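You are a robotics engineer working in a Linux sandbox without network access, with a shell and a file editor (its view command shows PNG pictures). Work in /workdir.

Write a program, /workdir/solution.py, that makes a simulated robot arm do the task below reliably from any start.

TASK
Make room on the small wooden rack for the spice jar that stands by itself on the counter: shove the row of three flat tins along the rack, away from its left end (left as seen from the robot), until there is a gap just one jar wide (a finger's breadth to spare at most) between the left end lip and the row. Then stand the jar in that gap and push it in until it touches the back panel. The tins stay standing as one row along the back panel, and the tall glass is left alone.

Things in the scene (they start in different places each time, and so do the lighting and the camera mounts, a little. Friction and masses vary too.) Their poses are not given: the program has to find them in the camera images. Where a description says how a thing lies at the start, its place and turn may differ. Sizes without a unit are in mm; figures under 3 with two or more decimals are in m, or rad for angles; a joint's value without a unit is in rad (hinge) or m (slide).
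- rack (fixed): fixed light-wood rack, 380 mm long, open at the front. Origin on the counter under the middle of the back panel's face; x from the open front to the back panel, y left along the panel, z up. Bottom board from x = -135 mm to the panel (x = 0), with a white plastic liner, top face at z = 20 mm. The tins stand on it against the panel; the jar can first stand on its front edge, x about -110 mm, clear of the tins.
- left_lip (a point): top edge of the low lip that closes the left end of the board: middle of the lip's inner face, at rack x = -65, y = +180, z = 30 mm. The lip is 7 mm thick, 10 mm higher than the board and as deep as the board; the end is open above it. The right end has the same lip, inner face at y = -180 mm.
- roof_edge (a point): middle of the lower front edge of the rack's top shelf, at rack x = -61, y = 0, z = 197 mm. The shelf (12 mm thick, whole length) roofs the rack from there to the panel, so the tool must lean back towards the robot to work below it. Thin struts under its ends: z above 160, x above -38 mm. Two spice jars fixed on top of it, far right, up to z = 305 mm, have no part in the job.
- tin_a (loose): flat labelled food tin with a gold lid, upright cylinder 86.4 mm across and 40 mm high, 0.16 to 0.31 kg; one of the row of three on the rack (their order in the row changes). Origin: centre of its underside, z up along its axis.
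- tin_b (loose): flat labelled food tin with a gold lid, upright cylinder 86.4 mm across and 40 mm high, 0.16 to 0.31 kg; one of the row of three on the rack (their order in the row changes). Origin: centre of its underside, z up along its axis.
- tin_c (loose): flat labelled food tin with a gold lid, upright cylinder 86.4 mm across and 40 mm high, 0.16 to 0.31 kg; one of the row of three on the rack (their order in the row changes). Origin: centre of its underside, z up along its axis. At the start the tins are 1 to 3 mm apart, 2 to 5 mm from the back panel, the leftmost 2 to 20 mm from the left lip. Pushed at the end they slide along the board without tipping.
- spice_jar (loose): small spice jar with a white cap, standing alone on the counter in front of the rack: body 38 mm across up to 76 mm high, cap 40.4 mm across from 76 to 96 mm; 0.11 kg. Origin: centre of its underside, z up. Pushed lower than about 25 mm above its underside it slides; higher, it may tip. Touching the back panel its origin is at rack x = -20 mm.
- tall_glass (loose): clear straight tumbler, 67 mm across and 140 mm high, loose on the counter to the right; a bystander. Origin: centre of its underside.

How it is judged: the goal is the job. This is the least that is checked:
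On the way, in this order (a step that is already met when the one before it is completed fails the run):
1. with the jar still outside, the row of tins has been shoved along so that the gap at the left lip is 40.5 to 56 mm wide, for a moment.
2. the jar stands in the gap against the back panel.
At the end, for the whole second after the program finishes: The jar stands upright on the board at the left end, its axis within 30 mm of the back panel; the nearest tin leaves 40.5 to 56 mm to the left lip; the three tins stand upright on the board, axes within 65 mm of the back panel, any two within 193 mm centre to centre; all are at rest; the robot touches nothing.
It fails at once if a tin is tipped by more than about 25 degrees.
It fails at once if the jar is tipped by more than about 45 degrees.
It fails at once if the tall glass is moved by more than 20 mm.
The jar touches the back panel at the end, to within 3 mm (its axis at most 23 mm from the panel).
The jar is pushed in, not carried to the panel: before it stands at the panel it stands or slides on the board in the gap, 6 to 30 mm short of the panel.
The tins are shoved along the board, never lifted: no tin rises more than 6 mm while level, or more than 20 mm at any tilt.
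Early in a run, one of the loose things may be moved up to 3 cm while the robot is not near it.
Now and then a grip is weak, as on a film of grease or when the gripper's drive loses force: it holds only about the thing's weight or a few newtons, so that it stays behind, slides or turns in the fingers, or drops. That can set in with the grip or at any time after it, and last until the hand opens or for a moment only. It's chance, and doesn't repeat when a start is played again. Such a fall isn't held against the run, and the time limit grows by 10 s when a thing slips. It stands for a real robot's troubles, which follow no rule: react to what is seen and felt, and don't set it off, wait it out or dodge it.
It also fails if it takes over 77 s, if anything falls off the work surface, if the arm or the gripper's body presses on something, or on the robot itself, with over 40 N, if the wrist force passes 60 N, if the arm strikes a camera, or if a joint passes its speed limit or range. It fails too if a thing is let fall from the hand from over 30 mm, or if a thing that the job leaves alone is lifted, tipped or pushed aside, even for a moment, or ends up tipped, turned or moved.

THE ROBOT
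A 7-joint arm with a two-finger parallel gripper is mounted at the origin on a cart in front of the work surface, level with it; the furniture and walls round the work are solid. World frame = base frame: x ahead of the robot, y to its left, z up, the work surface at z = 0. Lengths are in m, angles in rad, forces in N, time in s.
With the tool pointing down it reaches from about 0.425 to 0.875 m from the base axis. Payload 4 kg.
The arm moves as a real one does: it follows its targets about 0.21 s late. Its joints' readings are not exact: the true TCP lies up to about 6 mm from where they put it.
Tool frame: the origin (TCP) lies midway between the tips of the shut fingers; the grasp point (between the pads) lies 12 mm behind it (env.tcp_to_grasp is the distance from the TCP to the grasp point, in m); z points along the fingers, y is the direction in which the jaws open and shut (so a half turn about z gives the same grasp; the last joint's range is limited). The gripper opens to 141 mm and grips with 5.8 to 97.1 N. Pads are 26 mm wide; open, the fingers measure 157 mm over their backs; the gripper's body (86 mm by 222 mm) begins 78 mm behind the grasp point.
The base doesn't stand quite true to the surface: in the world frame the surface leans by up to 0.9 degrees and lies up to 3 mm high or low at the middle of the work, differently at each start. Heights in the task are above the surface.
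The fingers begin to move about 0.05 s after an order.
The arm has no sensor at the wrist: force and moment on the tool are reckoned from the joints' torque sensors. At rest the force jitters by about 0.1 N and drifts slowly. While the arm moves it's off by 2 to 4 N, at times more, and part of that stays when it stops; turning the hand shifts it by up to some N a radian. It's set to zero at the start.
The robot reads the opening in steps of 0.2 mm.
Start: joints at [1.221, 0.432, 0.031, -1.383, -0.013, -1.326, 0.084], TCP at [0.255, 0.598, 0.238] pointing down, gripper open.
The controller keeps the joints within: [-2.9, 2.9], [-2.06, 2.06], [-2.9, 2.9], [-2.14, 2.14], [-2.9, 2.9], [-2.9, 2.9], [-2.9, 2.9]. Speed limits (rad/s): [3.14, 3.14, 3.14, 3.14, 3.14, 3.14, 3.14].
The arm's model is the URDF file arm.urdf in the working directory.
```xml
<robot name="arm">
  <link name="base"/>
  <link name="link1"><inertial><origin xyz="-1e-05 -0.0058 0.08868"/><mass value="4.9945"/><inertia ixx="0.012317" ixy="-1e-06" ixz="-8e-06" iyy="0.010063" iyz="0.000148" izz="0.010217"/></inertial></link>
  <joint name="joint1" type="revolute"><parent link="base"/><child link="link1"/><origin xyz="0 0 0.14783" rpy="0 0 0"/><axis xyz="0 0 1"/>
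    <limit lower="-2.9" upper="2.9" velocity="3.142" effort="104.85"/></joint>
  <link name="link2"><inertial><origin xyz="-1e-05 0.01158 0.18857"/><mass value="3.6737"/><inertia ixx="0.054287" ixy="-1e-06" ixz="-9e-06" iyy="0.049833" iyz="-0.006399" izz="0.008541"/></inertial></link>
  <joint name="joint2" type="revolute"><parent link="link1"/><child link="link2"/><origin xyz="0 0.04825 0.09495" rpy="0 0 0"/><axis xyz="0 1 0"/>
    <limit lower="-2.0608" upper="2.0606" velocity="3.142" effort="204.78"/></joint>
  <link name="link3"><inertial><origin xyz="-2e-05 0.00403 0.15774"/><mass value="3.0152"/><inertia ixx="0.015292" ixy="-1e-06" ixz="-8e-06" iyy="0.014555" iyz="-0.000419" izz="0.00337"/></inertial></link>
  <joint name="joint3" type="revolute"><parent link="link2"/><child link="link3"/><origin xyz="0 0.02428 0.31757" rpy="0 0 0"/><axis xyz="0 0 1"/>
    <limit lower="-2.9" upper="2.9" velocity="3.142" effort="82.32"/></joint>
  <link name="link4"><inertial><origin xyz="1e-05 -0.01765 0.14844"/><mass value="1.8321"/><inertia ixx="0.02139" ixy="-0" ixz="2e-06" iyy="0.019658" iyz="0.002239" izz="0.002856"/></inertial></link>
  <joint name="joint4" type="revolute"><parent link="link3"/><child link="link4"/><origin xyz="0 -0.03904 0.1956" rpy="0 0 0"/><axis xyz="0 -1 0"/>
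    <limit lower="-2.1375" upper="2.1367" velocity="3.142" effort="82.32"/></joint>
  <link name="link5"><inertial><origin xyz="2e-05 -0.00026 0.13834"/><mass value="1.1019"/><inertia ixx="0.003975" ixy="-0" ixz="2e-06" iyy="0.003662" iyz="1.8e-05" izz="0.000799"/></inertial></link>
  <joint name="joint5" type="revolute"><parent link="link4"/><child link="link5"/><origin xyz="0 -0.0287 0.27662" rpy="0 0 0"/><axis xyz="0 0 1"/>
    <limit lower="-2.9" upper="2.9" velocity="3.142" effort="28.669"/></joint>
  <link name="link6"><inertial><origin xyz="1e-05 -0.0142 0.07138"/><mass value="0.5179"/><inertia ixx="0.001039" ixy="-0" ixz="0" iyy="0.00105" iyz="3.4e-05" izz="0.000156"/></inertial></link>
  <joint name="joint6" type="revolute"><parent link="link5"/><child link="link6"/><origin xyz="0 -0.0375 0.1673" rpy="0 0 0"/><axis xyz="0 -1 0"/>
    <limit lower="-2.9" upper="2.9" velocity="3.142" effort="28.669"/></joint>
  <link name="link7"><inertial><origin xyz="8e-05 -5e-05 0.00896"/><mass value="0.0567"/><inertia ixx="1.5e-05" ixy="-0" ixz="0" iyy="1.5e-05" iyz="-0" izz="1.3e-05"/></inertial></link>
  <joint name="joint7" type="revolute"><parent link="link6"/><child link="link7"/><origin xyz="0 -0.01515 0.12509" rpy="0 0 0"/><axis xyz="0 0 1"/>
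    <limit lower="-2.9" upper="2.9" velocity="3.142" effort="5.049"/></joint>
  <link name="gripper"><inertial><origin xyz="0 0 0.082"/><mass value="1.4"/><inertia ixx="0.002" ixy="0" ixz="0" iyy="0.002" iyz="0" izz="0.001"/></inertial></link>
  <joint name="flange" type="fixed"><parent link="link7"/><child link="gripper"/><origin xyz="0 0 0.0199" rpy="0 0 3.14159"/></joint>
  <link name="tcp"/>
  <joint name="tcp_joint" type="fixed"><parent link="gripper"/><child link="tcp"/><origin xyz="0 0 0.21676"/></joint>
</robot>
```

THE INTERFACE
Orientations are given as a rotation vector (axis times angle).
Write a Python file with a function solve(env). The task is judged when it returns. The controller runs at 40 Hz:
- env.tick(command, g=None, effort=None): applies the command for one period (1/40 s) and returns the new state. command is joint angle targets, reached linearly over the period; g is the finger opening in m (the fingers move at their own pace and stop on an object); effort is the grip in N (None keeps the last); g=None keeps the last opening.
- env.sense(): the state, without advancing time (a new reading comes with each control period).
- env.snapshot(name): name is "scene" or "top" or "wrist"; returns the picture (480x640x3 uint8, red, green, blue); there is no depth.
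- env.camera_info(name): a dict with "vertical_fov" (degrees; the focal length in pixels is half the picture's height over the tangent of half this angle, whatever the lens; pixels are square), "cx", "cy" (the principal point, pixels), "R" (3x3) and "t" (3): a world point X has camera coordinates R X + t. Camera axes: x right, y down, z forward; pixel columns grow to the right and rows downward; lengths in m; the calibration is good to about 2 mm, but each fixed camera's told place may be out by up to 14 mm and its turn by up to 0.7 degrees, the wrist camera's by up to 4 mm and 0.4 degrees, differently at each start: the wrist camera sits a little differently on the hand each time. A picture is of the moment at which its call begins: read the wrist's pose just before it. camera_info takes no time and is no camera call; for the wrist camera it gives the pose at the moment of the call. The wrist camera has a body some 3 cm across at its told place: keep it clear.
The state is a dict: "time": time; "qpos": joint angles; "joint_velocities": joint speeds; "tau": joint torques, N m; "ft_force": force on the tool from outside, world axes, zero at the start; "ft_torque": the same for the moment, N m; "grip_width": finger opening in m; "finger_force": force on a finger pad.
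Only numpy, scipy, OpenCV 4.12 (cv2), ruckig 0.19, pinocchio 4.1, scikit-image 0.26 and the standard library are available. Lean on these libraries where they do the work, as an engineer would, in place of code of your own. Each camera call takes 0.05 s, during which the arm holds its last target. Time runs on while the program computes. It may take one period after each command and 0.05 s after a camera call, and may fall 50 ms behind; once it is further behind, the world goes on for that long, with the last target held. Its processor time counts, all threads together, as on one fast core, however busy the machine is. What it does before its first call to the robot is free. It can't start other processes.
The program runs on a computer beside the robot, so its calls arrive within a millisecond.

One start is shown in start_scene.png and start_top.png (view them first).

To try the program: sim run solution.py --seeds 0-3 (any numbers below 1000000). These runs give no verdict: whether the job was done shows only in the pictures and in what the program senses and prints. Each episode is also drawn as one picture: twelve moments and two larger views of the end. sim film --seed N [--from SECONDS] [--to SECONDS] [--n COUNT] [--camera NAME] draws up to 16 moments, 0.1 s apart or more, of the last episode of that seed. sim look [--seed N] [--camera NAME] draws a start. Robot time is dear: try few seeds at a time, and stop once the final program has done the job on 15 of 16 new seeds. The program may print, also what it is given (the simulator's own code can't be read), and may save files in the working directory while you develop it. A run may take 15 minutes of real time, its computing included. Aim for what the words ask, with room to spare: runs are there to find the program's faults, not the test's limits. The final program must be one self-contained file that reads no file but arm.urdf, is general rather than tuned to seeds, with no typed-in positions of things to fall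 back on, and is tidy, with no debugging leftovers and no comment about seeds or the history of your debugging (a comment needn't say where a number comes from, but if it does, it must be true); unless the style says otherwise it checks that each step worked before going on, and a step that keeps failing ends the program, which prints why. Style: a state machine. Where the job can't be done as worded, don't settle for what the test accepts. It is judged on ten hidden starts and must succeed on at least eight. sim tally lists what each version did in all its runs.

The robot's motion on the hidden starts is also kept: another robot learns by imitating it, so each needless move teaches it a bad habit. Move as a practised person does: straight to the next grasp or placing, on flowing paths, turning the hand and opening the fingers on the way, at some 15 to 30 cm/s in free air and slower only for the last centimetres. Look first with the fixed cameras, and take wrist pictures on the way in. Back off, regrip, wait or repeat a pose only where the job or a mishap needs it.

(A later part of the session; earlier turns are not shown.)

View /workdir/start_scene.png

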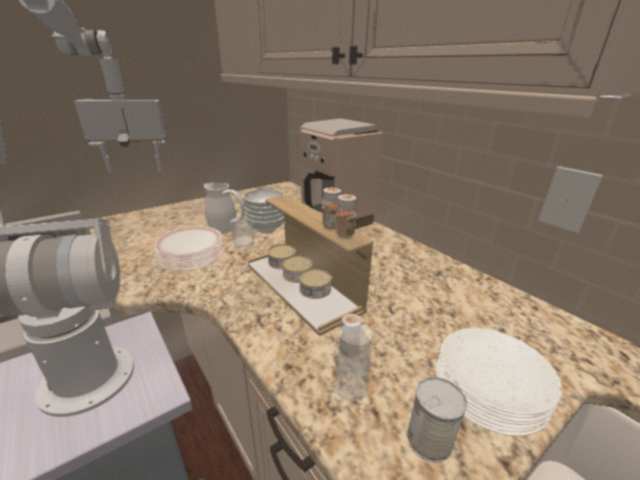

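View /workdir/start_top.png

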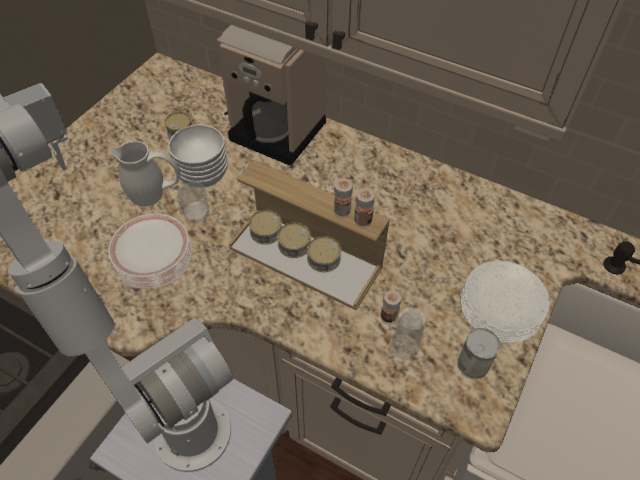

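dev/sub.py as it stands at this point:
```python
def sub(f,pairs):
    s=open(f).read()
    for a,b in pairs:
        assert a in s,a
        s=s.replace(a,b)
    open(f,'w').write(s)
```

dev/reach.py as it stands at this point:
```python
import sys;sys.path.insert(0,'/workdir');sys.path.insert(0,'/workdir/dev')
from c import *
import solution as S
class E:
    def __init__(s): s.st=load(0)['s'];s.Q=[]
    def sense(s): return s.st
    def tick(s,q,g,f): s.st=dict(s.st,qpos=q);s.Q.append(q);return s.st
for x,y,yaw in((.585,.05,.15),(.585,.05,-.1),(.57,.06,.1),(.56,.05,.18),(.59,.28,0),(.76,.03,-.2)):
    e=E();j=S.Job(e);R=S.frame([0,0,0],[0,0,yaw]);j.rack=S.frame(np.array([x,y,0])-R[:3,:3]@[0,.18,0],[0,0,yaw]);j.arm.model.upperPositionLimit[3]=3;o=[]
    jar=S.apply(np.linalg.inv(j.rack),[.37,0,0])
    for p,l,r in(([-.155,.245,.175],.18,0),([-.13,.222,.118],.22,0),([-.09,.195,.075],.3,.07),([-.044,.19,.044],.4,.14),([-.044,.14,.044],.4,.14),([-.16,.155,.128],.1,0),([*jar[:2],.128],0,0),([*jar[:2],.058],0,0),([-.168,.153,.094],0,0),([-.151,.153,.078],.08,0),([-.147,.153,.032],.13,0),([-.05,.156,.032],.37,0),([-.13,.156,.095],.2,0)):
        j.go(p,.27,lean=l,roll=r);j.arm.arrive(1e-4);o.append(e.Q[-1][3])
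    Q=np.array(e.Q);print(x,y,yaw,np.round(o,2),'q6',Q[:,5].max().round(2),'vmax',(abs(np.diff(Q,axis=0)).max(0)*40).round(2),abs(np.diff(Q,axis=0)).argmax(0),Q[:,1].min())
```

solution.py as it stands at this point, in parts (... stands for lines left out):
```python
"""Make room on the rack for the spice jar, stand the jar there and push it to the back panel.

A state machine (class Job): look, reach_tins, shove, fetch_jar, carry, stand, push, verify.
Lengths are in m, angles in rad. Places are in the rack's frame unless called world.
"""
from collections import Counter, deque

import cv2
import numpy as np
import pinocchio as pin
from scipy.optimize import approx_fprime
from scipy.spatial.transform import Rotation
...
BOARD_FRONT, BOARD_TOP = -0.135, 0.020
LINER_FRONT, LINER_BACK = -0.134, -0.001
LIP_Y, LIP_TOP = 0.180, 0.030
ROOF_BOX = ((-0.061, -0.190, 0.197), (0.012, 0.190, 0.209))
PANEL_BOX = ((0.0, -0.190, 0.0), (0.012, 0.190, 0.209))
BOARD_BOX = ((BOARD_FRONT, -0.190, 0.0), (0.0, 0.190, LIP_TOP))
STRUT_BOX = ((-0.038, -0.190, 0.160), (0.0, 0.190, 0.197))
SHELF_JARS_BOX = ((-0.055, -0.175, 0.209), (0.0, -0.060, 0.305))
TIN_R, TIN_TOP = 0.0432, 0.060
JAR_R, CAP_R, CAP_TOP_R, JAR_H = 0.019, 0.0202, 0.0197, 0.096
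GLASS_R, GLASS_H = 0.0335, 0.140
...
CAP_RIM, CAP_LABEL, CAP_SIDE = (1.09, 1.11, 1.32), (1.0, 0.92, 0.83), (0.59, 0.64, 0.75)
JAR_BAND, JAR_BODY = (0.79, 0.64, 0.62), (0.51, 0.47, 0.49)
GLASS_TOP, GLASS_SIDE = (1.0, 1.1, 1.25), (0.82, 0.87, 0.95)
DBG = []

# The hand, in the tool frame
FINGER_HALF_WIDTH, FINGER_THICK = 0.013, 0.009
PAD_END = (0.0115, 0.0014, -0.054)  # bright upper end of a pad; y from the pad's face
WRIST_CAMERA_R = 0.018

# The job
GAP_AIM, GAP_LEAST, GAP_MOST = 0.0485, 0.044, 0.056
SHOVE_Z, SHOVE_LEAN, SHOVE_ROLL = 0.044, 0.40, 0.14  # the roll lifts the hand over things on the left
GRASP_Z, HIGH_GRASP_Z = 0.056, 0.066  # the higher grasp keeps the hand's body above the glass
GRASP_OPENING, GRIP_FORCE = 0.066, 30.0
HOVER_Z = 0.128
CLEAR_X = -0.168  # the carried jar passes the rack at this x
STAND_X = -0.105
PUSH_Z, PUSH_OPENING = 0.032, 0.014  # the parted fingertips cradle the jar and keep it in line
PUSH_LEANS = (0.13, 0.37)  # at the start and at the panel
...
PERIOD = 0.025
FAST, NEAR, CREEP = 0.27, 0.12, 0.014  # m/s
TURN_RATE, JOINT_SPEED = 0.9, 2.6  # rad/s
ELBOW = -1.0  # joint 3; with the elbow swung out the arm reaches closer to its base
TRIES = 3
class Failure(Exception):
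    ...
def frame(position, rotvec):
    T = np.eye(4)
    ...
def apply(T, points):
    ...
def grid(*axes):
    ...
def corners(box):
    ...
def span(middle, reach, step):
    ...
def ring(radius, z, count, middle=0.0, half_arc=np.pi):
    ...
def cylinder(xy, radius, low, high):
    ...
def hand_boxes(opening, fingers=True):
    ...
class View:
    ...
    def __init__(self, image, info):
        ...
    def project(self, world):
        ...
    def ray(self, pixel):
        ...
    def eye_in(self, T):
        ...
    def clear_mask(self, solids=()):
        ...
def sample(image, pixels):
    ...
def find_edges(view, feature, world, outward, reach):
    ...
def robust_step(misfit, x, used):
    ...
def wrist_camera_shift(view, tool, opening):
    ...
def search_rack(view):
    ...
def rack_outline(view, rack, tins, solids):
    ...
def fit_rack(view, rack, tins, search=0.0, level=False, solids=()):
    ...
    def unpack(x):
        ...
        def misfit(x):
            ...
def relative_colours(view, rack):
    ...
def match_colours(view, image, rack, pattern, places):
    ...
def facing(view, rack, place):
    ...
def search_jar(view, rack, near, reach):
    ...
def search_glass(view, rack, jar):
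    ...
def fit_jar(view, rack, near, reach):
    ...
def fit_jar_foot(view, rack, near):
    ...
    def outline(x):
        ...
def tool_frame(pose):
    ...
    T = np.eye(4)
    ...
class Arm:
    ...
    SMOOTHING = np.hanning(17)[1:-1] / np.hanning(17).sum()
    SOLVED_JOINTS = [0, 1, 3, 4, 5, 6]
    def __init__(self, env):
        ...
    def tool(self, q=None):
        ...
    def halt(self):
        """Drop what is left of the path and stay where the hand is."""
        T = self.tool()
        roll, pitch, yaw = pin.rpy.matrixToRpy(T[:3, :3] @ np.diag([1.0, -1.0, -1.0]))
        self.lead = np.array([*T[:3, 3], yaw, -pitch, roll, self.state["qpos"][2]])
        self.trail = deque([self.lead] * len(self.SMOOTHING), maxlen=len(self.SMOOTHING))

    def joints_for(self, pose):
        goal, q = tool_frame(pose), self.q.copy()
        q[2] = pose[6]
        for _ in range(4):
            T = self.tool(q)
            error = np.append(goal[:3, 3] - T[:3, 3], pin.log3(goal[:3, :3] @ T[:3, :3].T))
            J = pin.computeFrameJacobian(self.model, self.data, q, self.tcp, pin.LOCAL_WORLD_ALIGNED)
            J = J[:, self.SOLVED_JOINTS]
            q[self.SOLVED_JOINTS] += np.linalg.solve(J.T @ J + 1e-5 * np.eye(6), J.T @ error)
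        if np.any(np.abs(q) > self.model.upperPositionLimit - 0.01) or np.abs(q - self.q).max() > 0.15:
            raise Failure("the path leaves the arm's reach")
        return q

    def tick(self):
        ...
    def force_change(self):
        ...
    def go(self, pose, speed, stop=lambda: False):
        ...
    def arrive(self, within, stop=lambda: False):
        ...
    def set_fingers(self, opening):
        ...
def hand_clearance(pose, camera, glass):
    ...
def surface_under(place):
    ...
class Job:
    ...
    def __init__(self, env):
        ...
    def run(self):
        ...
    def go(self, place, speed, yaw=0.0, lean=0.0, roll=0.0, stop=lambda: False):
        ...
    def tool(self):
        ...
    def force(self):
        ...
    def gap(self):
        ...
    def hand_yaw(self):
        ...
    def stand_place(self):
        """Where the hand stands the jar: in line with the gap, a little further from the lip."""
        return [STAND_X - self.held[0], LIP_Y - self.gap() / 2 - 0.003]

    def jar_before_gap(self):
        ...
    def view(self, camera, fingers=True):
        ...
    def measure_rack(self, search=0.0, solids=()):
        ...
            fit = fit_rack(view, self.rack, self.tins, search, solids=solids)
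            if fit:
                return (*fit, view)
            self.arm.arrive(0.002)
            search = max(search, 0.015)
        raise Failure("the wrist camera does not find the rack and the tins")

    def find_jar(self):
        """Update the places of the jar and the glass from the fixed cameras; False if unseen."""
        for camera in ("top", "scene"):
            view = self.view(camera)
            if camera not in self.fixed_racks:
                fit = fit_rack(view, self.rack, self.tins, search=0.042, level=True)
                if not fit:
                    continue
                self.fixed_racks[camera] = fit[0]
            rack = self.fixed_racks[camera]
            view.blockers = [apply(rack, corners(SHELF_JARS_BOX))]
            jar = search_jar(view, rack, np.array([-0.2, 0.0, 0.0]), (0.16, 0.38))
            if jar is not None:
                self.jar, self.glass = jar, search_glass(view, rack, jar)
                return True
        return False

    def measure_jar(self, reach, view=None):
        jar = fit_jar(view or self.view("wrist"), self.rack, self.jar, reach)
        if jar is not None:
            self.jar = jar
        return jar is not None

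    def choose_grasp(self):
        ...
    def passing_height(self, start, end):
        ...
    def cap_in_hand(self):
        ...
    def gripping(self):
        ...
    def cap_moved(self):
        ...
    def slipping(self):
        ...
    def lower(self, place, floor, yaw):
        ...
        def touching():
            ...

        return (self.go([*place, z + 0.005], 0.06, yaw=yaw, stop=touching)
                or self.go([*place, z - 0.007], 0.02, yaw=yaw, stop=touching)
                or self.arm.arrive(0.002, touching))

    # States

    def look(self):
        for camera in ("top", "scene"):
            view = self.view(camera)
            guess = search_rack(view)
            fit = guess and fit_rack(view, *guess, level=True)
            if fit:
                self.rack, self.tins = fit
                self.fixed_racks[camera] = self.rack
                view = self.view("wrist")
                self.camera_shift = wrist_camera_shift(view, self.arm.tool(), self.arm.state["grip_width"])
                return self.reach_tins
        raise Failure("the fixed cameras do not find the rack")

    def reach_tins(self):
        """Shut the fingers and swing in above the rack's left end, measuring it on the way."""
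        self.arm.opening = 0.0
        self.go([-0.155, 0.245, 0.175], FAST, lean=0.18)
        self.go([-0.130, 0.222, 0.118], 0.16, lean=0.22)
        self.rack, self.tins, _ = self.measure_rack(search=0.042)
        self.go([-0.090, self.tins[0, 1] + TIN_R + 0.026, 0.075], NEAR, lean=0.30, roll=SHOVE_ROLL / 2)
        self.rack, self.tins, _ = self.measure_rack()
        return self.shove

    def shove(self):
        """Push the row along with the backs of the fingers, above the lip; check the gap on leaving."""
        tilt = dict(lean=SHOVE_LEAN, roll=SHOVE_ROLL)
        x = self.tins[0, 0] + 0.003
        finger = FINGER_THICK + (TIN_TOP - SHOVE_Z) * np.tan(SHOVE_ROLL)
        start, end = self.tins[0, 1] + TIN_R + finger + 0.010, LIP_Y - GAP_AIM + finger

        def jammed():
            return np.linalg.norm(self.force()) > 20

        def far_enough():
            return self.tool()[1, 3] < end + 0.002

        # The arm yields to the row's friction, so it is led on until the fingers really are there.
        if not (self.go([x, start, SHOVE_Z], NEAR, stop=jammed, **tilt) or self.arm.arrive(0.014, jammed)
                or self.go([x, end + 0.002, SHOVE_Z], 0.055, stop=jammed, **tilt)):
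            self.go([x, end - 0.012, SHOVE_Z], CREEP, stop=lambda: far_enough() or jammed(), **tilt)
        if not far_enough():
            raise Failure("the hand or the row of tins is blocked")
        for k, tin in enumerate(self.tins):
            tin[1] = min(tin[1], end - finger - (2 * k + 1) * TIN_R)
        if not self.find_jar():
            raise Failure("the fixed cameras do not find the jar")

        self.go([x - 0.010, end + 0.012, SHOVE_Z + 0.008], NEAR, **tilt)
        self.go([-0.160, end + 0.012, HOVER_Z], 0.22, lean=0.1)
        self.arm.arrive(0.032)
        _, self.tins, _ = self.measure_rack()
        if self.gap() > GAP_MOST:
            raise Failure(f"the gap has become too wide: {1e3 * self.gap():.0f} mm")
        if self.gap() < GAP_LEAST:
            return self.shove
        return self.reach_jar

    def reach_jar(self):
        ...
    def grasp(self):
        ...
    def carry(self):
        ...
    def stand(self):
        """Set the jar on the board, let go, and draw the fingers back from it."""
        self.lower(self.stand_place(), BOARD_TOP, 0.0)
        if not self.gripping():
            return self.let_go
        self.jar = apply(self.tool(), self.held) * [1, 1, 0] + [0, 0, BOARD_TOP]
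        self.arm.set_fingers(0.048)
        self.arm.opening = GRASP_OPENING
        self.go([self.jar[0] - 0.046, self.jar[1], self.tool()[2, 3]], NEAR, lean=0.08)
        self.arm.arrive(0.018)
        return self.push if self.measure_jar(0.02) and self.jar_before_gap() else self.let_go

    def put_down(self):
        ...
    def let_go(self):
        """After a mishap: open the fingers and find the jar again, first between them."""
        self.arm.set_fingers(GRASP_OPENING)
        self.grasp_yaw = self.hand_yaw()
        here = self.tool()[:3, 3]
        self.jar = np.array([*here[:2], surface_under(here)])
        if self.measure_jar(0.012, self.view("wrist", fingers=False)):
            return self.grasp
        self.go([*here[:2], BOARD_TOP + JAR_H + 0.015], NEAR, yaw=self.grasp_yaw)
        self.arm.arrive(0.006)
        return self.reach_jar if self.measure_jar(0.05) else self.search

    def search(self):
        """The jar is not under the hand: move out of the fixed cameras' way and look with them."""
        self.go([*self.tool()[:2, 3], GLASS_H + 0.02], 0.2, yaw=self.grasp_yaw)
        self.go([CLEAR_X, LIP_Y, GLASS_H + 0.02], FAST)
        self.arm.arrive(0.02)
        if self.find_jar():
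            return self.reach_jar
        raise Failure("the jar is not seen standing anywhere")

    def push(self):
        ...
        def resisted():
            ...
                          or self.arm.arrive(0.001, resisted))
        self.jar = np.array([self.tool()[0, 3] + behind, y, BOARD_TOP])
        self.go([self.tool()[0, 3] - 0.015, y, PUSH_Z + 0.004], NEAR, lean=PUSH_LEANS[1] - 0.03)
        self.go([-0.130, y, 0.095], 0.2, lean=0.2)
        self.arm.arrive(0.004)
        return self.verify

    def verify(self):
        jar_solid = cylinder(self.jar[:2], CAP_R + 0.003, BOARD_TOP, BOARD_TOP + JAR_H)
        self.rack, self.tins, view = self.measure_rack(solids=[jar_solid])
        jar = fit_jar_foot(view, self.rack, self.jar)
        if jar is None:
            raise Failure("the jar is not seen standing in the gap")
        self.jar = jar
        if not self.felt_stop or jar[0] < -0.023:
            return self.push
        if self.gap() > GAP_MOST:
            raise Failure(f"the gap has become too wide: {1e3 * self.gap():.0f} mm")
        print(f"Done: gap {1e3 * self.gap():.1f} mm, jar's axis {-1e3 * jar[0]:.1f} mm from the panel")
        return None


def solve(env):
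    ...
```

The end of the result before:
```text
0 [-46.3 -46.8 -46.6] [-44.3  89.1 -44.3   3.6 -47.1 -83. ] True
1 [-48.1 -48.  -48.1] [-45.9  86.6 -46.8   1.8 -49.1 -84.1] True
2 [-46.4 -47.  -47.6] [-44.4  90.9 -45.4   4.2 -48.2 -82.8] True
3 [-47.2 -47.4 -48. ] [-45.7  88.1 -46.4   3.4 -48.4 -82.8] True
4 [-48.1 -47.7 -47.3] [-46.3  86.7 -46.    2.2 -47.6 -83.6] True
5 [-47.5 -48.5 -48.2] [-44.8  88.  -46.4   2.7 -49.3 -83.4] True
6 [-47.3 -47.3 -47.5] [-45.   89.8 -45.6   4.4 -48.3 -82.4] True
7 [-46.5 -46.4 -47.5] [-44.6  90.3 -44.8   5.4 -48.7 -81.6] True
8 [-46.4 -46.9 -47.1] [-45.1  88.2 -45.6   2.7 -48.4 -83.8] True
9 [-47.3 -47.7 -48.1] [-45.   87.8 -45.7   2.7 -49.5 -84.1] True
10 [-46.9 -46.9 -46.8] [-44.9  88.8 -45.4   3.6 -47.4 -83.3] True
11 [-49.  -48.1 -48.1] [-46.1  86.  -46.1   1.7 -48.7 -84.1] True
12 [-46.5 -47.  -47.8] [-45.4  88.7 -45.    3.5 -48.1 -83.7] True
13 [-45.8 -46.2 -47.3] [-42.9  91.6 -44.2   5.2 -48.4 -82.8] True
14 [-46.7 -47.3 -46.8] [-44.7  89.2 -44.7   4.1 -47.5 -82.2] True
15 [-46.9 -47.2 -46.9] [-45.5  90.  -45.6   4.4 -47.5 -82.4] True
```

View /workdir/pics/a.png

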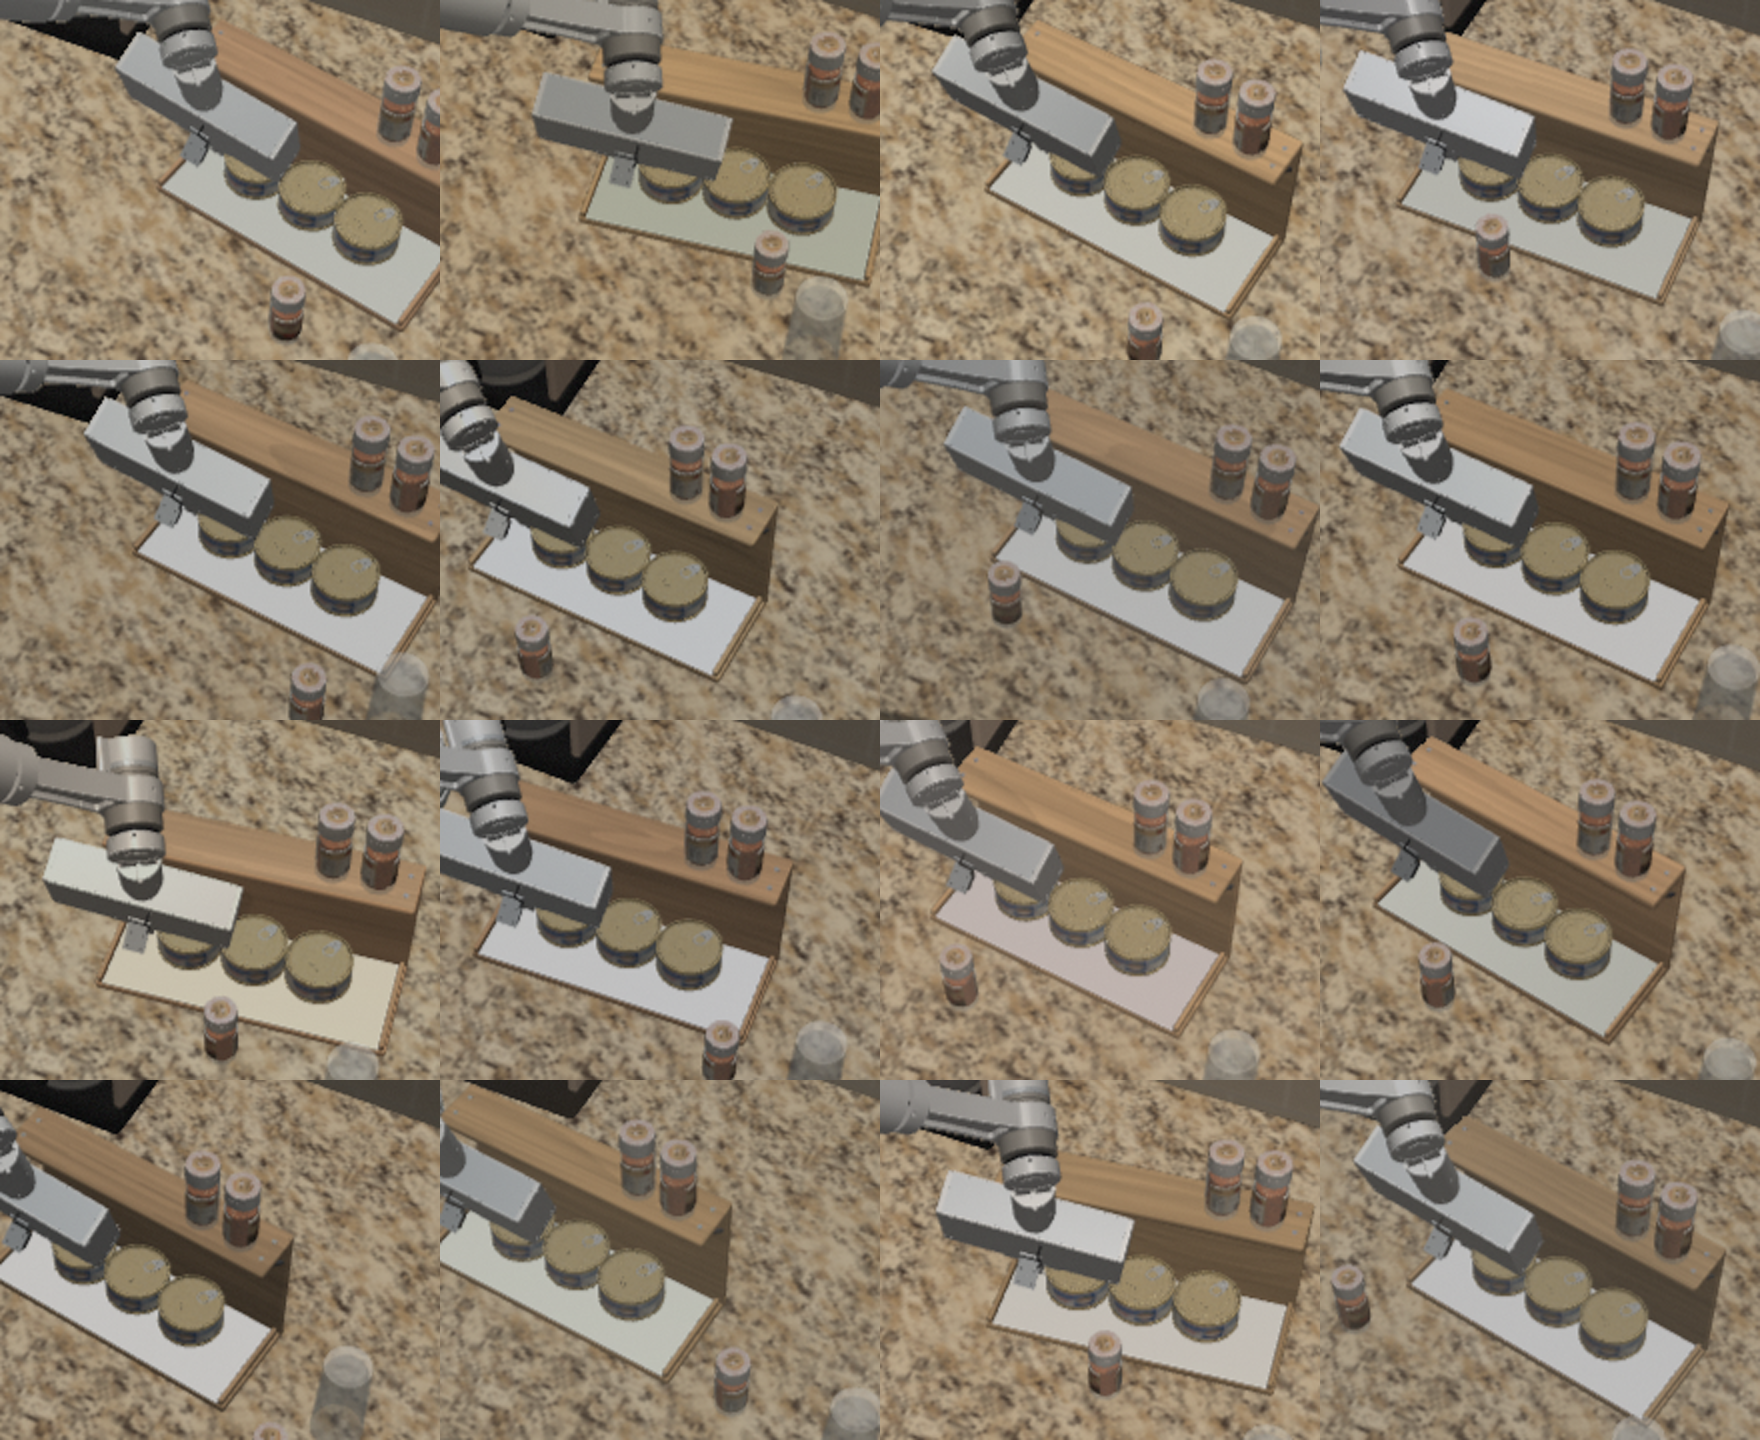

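```bash
cd /workdir; python3 - <<'E'
import sys,re;sys.path.insert(0,'dev')
from sub import sub
s=open('solution.py').read()
s=re.sub(r'(?m)^ *DBG.*\n','',s);open('solution.py','w').write(s);t=s
def part(a,b): return t[t.index(a):t.index(b)]
sub('solution.py',[
("A state machine (class Job): look, reach_tins, shove, fetch_jar, carry, stand, push, verify.\n",
 "A state machine (class Job): look, reach_tins, shove, reach_jar, grasp, carry, stand, push, verify;\nafter a mishap also put_down, let_go and search. The fixed cameras give rough places, the wrist\ncamera exact ones, and the board and the panel are felt by force.\n"),
("0.056, 0.066  #","0.059, 0.066  #"),
("GAP_AIM, GAP_LEAST, GAP_MOST = 0.0485, 0.044, 0.056\n","GAP_AIM, GAP_LEAST, GAP_MOST = 0.0485, 0.044, 0.056\nROW_MOST, JAR_MOST = 0.065, 0.023  # greatest distance from the panel to a tin's and the jar's axis\n"),
("jar[0] < -0.023","jar[0] < -JAR_MOST"),
("self.gap() / 2 - 0.003]","self.gap() / 2 - 0.004]"),
(part("    def joints_for","    def tick"),'''    def solve_joints(self, pose):
        goal, q = tool_frame(pose), self.q.copy()
        q[2] = pose[6]
        for _ in range(4):
            T = self.tool(q)
            error = np.append(goal[:3, 3] - T[:3, 3], pin.log3(goal[:3, :3] @ T[:3, :3].T))
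            J = pin.computeFrameJacobian(self.model, self.data, q, self.tcp, pin.LOCAL_WORLD_ALIGNED)
            J = J[:, self.SOLVED_JOINTS]
            q[self.SOLVED_JOINTS] += np.linalg.solve(J.T @ J + 1e-5 * np.eye(6), J.T @ error)
        return q

    def joints_for(self, pose):
        """Joint angles for a pose. Where the elbow cannot fold enough, the hand leans back less."""
        for less_lean in np.arange(0, 0.15, 0.003):
            q = self.solve_joints(pose - [0, 0, 0, 0, less_lean, 0, 0])
            if np.all(np.abs(q) < self.model.upperPositionLimit - 0.02) and np.abs(q - self.q).max() < 0.2:
                return q
        raise Failure("the path leaves the arm's reach")

'''),
(part("    def find_jar","    def measure_jar"),'''    def survey(self):
        """Update the tins, the jar and the glass from a fixed camera."""
        for camera in ("top", "scene"):
            view = self.view(camera)
            rack = self.fixed_racks.get(camera)
            if rack is None:
                fit = fit_rack(view, self.rack, self.tins, search=0.042, level=True)
            else:
                fit = fit_rack(view, rack, self.tins, level=True)
            if fit:
                rack = self.fixed_racks.setdefault(camera, fit[0])
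                self.tins[2] = fit[1][2]  # the wrist camera measures the two nearer tins
            if rack is None:
                continue
            view.blockers = [apply(rack, corners(SHELF_JARS_BOX))]
            jar = search_jar(view, rack, np.array([-0.2, 0.0, 0.0]), (0.16, 0.38))
            if jar is not None:
                self.jar, self.glass = jar, search_glass(view, rack, jar)
                return
        raise Failure("the jar is not seen standing anywhere")

    def check_row(self):
        if self.gap() > GAP_MOST:
            raise Failure(f"the gap has become too wide: {1e3 * self.gap():.0f} mm")
        if self.tins[:, 0].min() < -ROW_MOST:
            raise Failure("a tin has left the row")

'''),
('''        if not self.find_jar():
            raise Failure("the fixed cameras do not find the jar")
''','''        self.survey()
'''),
('''        if self.find_jar():
            return self.reach_jar
        raise Failure("the jar is not seen standing anywhere")
''','''        self.survey()
        return self.reach_jar
'''),
('''self.measure_rack()
        if self.gap() > GAP_MOST:
            raise Failure(f"the gap has become too wide: {1e3 * self.gap():.0f} mm")
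        if self.gap() < GAP_LEAST:
            return self.shove
        return self.reach_jar
''','''self.measure_rack()
        self.check_row()
        return self.shove if self.gap() < GAP_LEAST else self.reach_jar
'''),
('''            return self.push
        if self.gap() > GAP_MOST:
            raise Failure(f"the gap has become too wide: {1e3 * self.gap():.0f} mm")
''','''            return self.push
        self.check_row()
'''),
('''fingers=False)):
            return self.grasp
''','''fingers=False)):
            self.go([*self.jar[:2], here[2]], NEAR, yaw=self.grasp_yaw)
            self.arm.arrive(0.003)
            return self.grasp
'''),
("    def look(self):\n",'    def look(self):\n        """Find the rack with a fixed camera, and calibrate the wrist camera on the fingers."""\n'),
("    def verify(self):\n",'    def verify(self):\n        """The panel must have been felt, and the jar must be seen standing at it."""\n'),
])
E
sed -n '/^class Job/,$p' solution.py; awk 'length>112' solution.py; sed -i 's/\[.37,0,0\]/[.35,0,0]/; s/j.arm.model.upperPositionLimit\[3\]=3;//; s/(.56,.05,.18)/(.54,.05,.18)/' dev/reach.py; python3 dev/reach.py
```

```text
class Job:
    """Each state does one step, checks it and returns the next state; None ends the job."""

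    def __init__(self, env):
        self.env, self.arm = env, Arm(env)
        self.camera_shift = np.zeros(3)
        self.rack = self.tins = None  # world pose of the rack; places of the tins, left to right
        self.fixed_racks = {}  # the rack's pose in each fixed camera's own, slightly wrong, world
        self.jar = self.glass = None
        self.held = None  # the jar's cap in the tool frame
        self.grasp_z, self.grasp_yaw = GRASP_Z, 0.0
        self.grip_check = None  # where the grip was last looked at, and how far on to look again
        self.felt_stop = False

    def run(self):
        state, visits = self.look, Counter()
        while state:
            visits[state] += 1
            if visits[state] > TRIES + 1:
                raise Failure(f"the step '{state.__name__}' keeps failing")
            state = state()

    # Helpers

    def go(self, place, speed, yaw=0.0, lean=0.0, roll=0.0, stop=lambda: False):
        yaw += np.arctan2(self.rack[1, 0], self.rack[0, 0])
        return self.arm.go([*apply(self.rack, place), yaw, lean, roll], speed, stop)

    def tool(self):
        """Measured tool frame in the rack's frame."""
        return np.linalg.inv(self.rack) @ self.arm.tool()

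    def force(self):
        return self.arm.force_change() @ self.rack[:3, :3]

    def gap(self):
        return LIP_Y - self.tins[0, 1] - TIN_R

    def hand_yaw(self):
        return np.arctan2(self.tool()[1, 0], self.tool()[0, 0])

    def stand_place(self):
        """Where the hand stands the jar: in line with the gap, a little further from the lip."""
        return [STAND_X - self.held[0], LIP_Y - self.gap() / 2 - 0.004]

    def jar_before_gap(self):
        return self.jar[0] > STAND_X - 0.015 and abs(self.jar[1] - LIP_Y + self.gap() / 2) < 0.012

    def view(self, camera, fingers=True):
        self.arm.state = self.env.sense()
        tool, info = self.arm.tool(), self.env.camera_info(camera)
        view = View(self.env.snapshot(camera), info)
        if camera == "wrist":
            view.eye += tool[:3, :3] @ self.camera_shift
            boxes = hand_boxes(self.arm.state["grip_width"], fingers)
            view.blockers = [apply(tool, corners(box)) for box in boxes]
        return view

    def measure_rack(self, search=0.0, solids=()):
        """The rack's pose and the tins' places from a wrist picture, and that picture."""
        for _ in range(TRIES):
            view = self.view("wrist")
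            fit = fit_rack(view, self.rack, self.tins, search, solids=solids)
            if fit:
                return (*fit, view)
            self.arm.arrive(0.002)
            search = max(search, 0.015)
        raise Failure("the wrist camera does not find the rack and the tins")

    def survey(self):
        """Update the tins, the jar and the glass from a fixed camera."""
        for camera in ("top", "scene"):
            view = self.view(camera)
            rack = self.fixed_racks.get(camera)
            if rack is None:
                fit = fit_rack(view, self.rack, self.tins, search=0.042, level=True)
            else:
                fit = fit_rack(view, rack, self.tins, level=True)
            if fit:
                rack = self.fixed_racks.setdefault(camera, fit[0])
                self.tins[2] = fit[1][2]  # the wrist camera measures the two nearer tins
            if rack is None:
                continue
            view.blockers = [apply(rack, corners(SHELF_JARS_BOX))]
            jar = search_jar(view, rack, np.array([-0.2, 0.0, 0.0]), (0.16, 0.38))
            if jar is not None:
                self.jar, self.glass = jar, search_glass(view, rack, jar)
                return
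        raise Failure("the jar is not seen standing anywhere")

    def check_row(self):
        if self.gap() > GAP_MOST:
            raise Failure(f"the gap has become too wide: {1e3 * self.gap():.0f} mm")
        if self.tins[:, 0].min() < -ROW_MOST:
            raise Failure("a tin has left the row")

    def measure_jar(self, reach, view=None):
        jar = fit_jar(view or self.view("wrist"), self.rack, self.jar, reach)
        if jar is not None:
            self.jar = jar
        return jar is not None

    def choose_grasp(self):
        """The deepest and least turned grasp that keeps the hand well clear of the rack and the glass."""
        info = self.env.camera_info("wrist")
        camera = apply(np.linalg.inv(self.arm.tool()), -np.transpose(info["R"]) @ info["t"])
        turns = np.radians([0, 20, -20, 40, -40, 60, -60, 80, -80])
        rooms = {}
        for z, yaw in [(GRASP_Z, 0.0)] + [(HIGH_GRASP_Z, yaw) for yaw in turns]:
            pose = [*self.jar[:2], surface_under(self.jar) + z, yaw, 0, 0]
            rooms[z, yaw] = hand_clearance(pose, camera, self.glass)
            if rooms[z, yaw] > 0.013:
                break
        if max(rooms.values()) < 0.003:
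            raise Failure("there is no room for the hand at the jar")
        return max(rooms, key=rooms.get)

    def passing_height(self, start, end):
        """Height that a level move between two places has to clear because of the glass."""
        if self.glass is None:
            return 0.0
        line = np.linspace(start[:2], end[:2], 40)
        return GLASS_H + 0.015 if np.linalg.norm(line - self.glass[:2], axis=1).min() < 0.07 else 0.0

    def cap_in_hand(self):
        """The cap's place in the tool frame, from a wrist picture; None if it is not upright there."""
        view, tool = self.view("wrist", fingers=False), self.tool()
        cap = fit_jar(view, self.rack, apply(tool, self.held) - [0, 0, JAR_H], 0.0125)
        return None if cap is None else apply(np.linalg.inv(tool), cap + [0, 0, JAR_H])

    def gripping(self):
        return abs(self.arm.state["grip_width"] - 2 * CAP_R) < 0.005

    def cap_moved(self):
        cap = self.cap_in_hand()
        return cap is None or np.linalg.norm(cap - self.held) > 0.006

    def slipping(self):
        """Watch the grip: by the fingers' opening, and by wrist pictures at lift-off and on the way."""
        if not self.gripping():
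            return True
        place, (last, interval) = self.arm.tool()[:3, 3], self.grip_check
        if np.linalg.norm(place - last) < interval:
            return False
        self.grip_check = place, 0.11
        return self.cap_moved()

    def lower(self, place, floor, yaw):
        """Lower the held jar until the surface bears it, or to just below where it should."""
        z = floor + JAR_H + self.held[2]

        def touching():
            return self.force()[2] > (3.5 if self.tool()[2, 3] < z + 0.007 else 10)

        return (self.go([*place, z + 0.005], 0.06, yaw=yaw, stop=touching)
                or self.go([*place, z - 0.007], 0.02, yaw=yaw, stop=touching)
                or self.arm.arrive(0.002, touching))

    # States

    def look(self):
        """Find the rack with a fixed camera, and calibrate the wrist camera on the fingers."""
        for camera in ("top", "scene"):
            view = self.view(camera)
            guess = search_rack(view)
            fit = guess and fit_rack(view, *guess, level=True)
            if fit:
                self.rack, self.tins = fit
                self.fixed_racks[camera] = self.rack
                view = self.view("wrist")
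                self.camera_shift = wrist_camera_shift(view, self.arm.tool(), self.arm.state["grip_width"])
                return self.reach_tins
        raise Failure("the fixed cameras do not find the rack")

    def reach_tins(self):
        """Shut the fingers and swing in above the rack's left end, measuring it on the way."""
        self.arm.opening = 0.0
        self.go([-0.155, 0.245, 0.175], FAST, lean=0.18)
        self.go([-0.130, 0.222, 0.118], 0.16, lean=0.22)
        self.rack, self.tins, _ = self.measure_rack(search=0.042)
        self.go([-0.090, self.tins[0, 1] + TIN_R + 0.026, 0.075], NEAR, lean=0.30, roll=SHOVE_ROLL / 2)
        self.rack, self.tins, _ = self.measure_rack()
        return self.shove

    def shove(self):
        """Push the row along with the backs of the fingers, above the lip; check the gap on leaving."""
        tilt = dict(lean=SHOVE_LEAN, roll=SHOVE_ROLL)
        x = self.tins[0, 0] + 0.003
        finger = FINGER_THICK + (TIN_TOP - SHOVE_Z) * np.tan(SHOVE_ROLL)
        start, end = self.tins[0, 1] + TIN_R + finger + 0.010, LIP_Y - GAP_AIM + finger

        def jammed():
            return np.linalg.norm(self.force()) > 20

        def far_enough():
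            return self.tool()[1, 3] < end + 0.002

        # The arm yields to the row's friction, so it is led on until the fingers really are there.
        if not (self.go([x, start, SHOVE_Z], NEAR, stop=jammed, **tilt) or self.arm.arrive(0.014, jammed)
                or self.go([x, end + 0.002, SHOVE_Z], 0.055, stop=jammed, **tilt)):
            self.go([x, end - 0.012, SHOVE_Z], CREEP, stop=lambda: far_enough() or jammed(), **tilt)
        if not far_enough():
            raise Failure("the hand or the row of tins is blocked")
        for k, tin in enumerate(self.tins):
            tin[1] = min(tin[1], end - finger - (2 * k + 1) * TIN_R)
        self.survey()

        self.go([x - 0.010, end + 0.012, SHOVE_Z + 0.008], NEAR, **tilt)
        self.go([-0.160, end + 0.012, HOVER_Z], 0.22, lean=0.1)
        self.arm.arrive(0.032)
        _, self.tins, _ = self.measure_rack()
        self.check_row()
        return self.shove if self.gap() < GAP_LEAST else self.reach_jar

    def reach_jar(self):
        """Open the fingers on the way to the jar, and measure it on the way down."""
        self.arm.opening = GRASP_OPENING
        self.grasp_z, self.grasp_yaw = self.choose_grasp()
        here, front = self.tool()[:3, 3], [min(self.jar[0], CLEAR_X), self.jar[1]]
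        z = max(HOVER_Z, self.passing_height(here, front))
        if self.jar[0] > CLEAR_X + 0.02:
            self.go([*front, z], FAST, yaw=self.grasp_yaw)
        self.go([*self.jar[:2], z], FAST, yaw=self.grasp_yaw)
        self.go([*self.jar[:2], surface_under(self.jar) + JAR_H + 0.014], 0.15, yaw=self.grasp_yaw)
        self.arm.arrive(0.022)
        if not self.measure_jar(0.04):
            self.arm.arrive(0.003)
            if not self.measure_jar(0.05):
                return self.search
        above = [*self.jar[:2], self.jar[2] + JAR_H + 0.008]
        far_off = np.linalg.norm(apply(self.rack, above)[:2] - self.arm.lead[:2]) > 0.012
        self.go(above, 0.15, yaw=self.grasp_yaw)
        if far_off:
            self.arm.arrive(0.008)
        return self.grasp

    def grasp(self):
        """Go down round the jar, grip it, and see how it sits in the fingers."""
        floor = surface_under(self.jar)
        self.go([*self.jar[:2], np.clip(self.jar[2], floor - 0.005, floor + 0.005) + self.grasp_z], NEAR,
                yaw=self.grasp_yaw)
        self.arm.arrive(0.008)
        self.arm.set_fingers(0.0)
        self.held = np.array([0, 0, self.grasp_z - JAR_H])
        cap = self.cap_in_hand() if self.gripping() else None
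        if cap is None:
            return self.let_go
        self.held = cap
        return self.carry

    def carry(self):
        """Carry the jar low along the rack's front, then over the board's edge to the gap's mouth."""
        x, y, z = self.tool()[:3, 3]
        stand, grip_height = self.stand_place(), JAR_H + self.held[2]
        entry = [CLEAR_X, stand[1]]
        over_glass = self.passing_height([x, y], entry)
        over_rack = LIP_TOP + 0.007 if y > entry[1] - 0.02 else BOARD_TOP + 0.012
        lifted = z + max(over_glass, 0.016)
        legs = [([x, y, lifted], NEAR, self.grasp_yaw)]
        if not surface_under(self.jar):
            if x > CLEAR_X + 0.008:
                legs.append(([CLEAR_X, y, lifted], 0.2, self.grasp_yaw))
            legs.append(([*entry, grip_height + max(over_glass, over_rack)], FAST, 0.0))
        legs.append(([*stand, grip_height + over_rack], 0.16, 0.0))
        self.grip_check = self.arm.tool()[:3, 3], 0.014
        for place, speed, yaw in legs:
            if self.go(place, speed, yaw=yaw, stop=self.slipping):
                return self.put_down
        return self.stand

    def stand(self):
        """Set the jar on the board, let go, and draw the fingers back from it."""
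        self.lower(self.stand_place(), BOARD_TOP, 0.0)
        if not self.gripping():
            return self.let_go
        self.jar = apply(self.tool(), self.held) * [1, 1, 0] + [0, 0, BOARD_TOP]
        self.arm.set_fingers(0.048)
        self.arm.opening = GRASP_OPENING
        self.go([self.jar[0] - 0.046, self.jar[1], self.tool()[2, 3]], NEAR, lean=0.08)
        self.arm.arrive(0.018)
        return self.push if self.measure_jar(0.02) and self.jar_before_gap() else self.let_go

    def put_down(self):
        """After a slip: stand the jar on what is below it, if it is still between the fingers."""
        print("The jar has slipped")
        if self.gripping():
            place = apply(self.tool(), self.held)[:2]
            if CLEAR_X < place[0] < BOARD_FRONT + JAR_R and abs(place[1]) < LIP_Y + JAR_R:
                place[0] = CLEAR_X
                self.go([*place, self.tool()[2, 3]], NEAR, yaw=self.hand_yaw())
            self.lower(place, surface_under(place), self.hand_yaw())
        return self.let_go

    def let_go(self):
        """After a mishap: open the fingers and find the jar again, first between them."""
        self.arm.set_fingers(GRASP_OPENING)
        self.grasp_yaw = self.hand_yaw()
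        here = self.tool()[:3, 3]
        self.jar = np.array([*here[:2], surface_under(here)])
        if self.measure_jar(0.012, self.view("wrist", fingers=False)):
            self.go([*self.jar[:2], here[2]], NEAR, yaw=self.grasp_yaw)
            self.arm.arrive(0.003)
            return self.grasp
        self.go([*here[:2], BOARD_TOP + JAR_H + 0.015], NEAR, yaw=self.grasp_yaw)
        self.arm.arrive(0.006)
        return self.reach_jar if self.measure_jar(0.05) else self.search

    def search(self):
        """The jar is not under the hand: move out of the fixed cameras' way and look with them."""
        self.go([*self.tool()[:2, 3], GLASS_H + 0.02], 0.2, yaw=self.grasp_yaw)
        self.go([CLEAR_X, LIP_Y, GLASS_H + 0.02], FAST)
        self.arm.arrive(0.02)
        self.survey()
        return self.reach_jar

    def push(self):
        """Put the fingertips low behind the jar and slide it in until the panel is felt."""
        self.arm.opening = PUSH_OPENING
        behind = np.sqrt(JAR_R ** 2 - (PUSH_OPENING / 2) ** 2) + FINGER_HALF_WIDTH * np.cos(PUSH_LEANS[1])
        y, end = LIP_Y - self.gap() / 2, -JAR_R - behind
        start = self.jar[0] - behind - 0.012
        lean = np.interp(start, [STAND_X - behind, end], PUSH_LEANS)

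        def resisted():
            return -self.force()[0] > (4 if self.tool()[0, 3] > end - 0.007 else 12)

        self.go([start, self.jar[1], PUSH_Z], NEAR, lean=lean)
        self.arm.arrive(0.018)
        self.felt_stop = (self.go([end - 0.006, y, PUSH_Z], 0.08, lean=PUSH_LEANS[1], stop=resisted)
                          or self.go([end + 0.012, y, PUSH_Z], CREEP, lean=PUSH_LEANS[1], stop=resisted)
                          or self.arm.arrive(0.001, resisted))
        self.jar = np.array([self.tool()[0, 3] + behind, y, BOARD_TOP])
        self.go([self.tool()[0, 3] - 0.015, y, PUSH_Z + 0.004], NEAR, lean=PUSH_LEANS[1] - 0.03)
        self.go([-0.130, y, 0.095], 0.2, lean=0.2)
        self.arm.arrive(0.004)
        return self.verify

    def verify(self):
        """The panel must have been felt, and the jar must be seen standing at it."""
        jar_solid = cylinder(self.jar[:2], CAP_R + 0.003, BOARD_TOP, BOARD_TOP + JAR_H)
        self.rack, self.tins, view = self.measure_rack(solids=[jar_solid])
        jar = fit_jar_foot(view, self.rack, self.jar)
        if jar is None:
            raise Failure("the jar is not seen standing in the gap")
        self.jar = jar
        if not self.felt_stop or jar[0] < -JAR_MOST:
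            return self.push
        self.check_row()
        print(f"Done: gap {1e3 * self.gap():.1f} mm, jar's axis {-1e3 * jar[0]:.1f} mm from the panel")
        return None


def solve(env):
    try:
        Job(env).run()
    except Failure as failure:
        print(f"Stopped: {failure}")
0.585 0.05 0.15 [-2.02 -2.04 -2.02 -2.   -1.97 -1.99 -2.1  -2.12 -1.95 -1.99 -2.04 -2.01 -2.03] q6 -0.66 vmax [0.87 1.07 0.51 0.59 1.73 0.53 2.04] [127 254  38 279 128 104 127] 0.12314620512436758
0.585 0.05 -0.1 [-1.95 -2.01 -2.03 -2.02 -2.03 -2.01 -2.1  -2.12 -1.97 -2.01 -2.06 -2.02 -2.05] q6 -0.55 vmax [0.71 1.06 0.54 0.55 1.98 0.65 2.12] [123 250  69 275 190 201 190] 0.2010723226984918
0.57 0.06 0.1 [-2.04 -2.07 -2.06 -2.04 -2.02 -2.03 -2.1  -2.11 -1.99 -2.03 -2.08 -2.05 -2.07] q6 -0.6 vmax [0.9  1.07 0.54 0.57 1.87 0.6  2.2 ] [124 248  63  12 192 100 124] 0.1162390462500913
0.54 0.05 0.18 [-2.11 -2.12 -2.11 -2.09 -2.06 -2.09 -2.1  -2.12 -2.06 -2.09 -2.12 -2.1  -2.12] q6 -0.61 vmax [1.04 1.11 0.52 0.6  2.   0.71 2.43] [101 101  66  12 126 102 126] -0.044277148623123284
0.59 0.28 0 [-1.69 -1.77 -1.84 -1.86 -1.92 -1.82 -2.1  -2.12 -1.79 -1.83 -1.88 -1.86 -1.86] q6 -0.59 vmax [0.8  1.07 0.78 0.46 1.56 0.81 1.64] [278 254  51 306 165 177 165] 0.23181751800956366
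0.76 0.03 -0.2 [-1.51 -1.56 -1.61 -1.61 -1.64 -1.58 -2.1  -2.12 -1.54 -1.58 -1.64 -1.61 -1.62] q6 -0.74 vmax [0.64 1.06 0.46 0.69 1.27 0.61 1.45] [288 289  55 338 288 214 288] 0.23189381095999298
```

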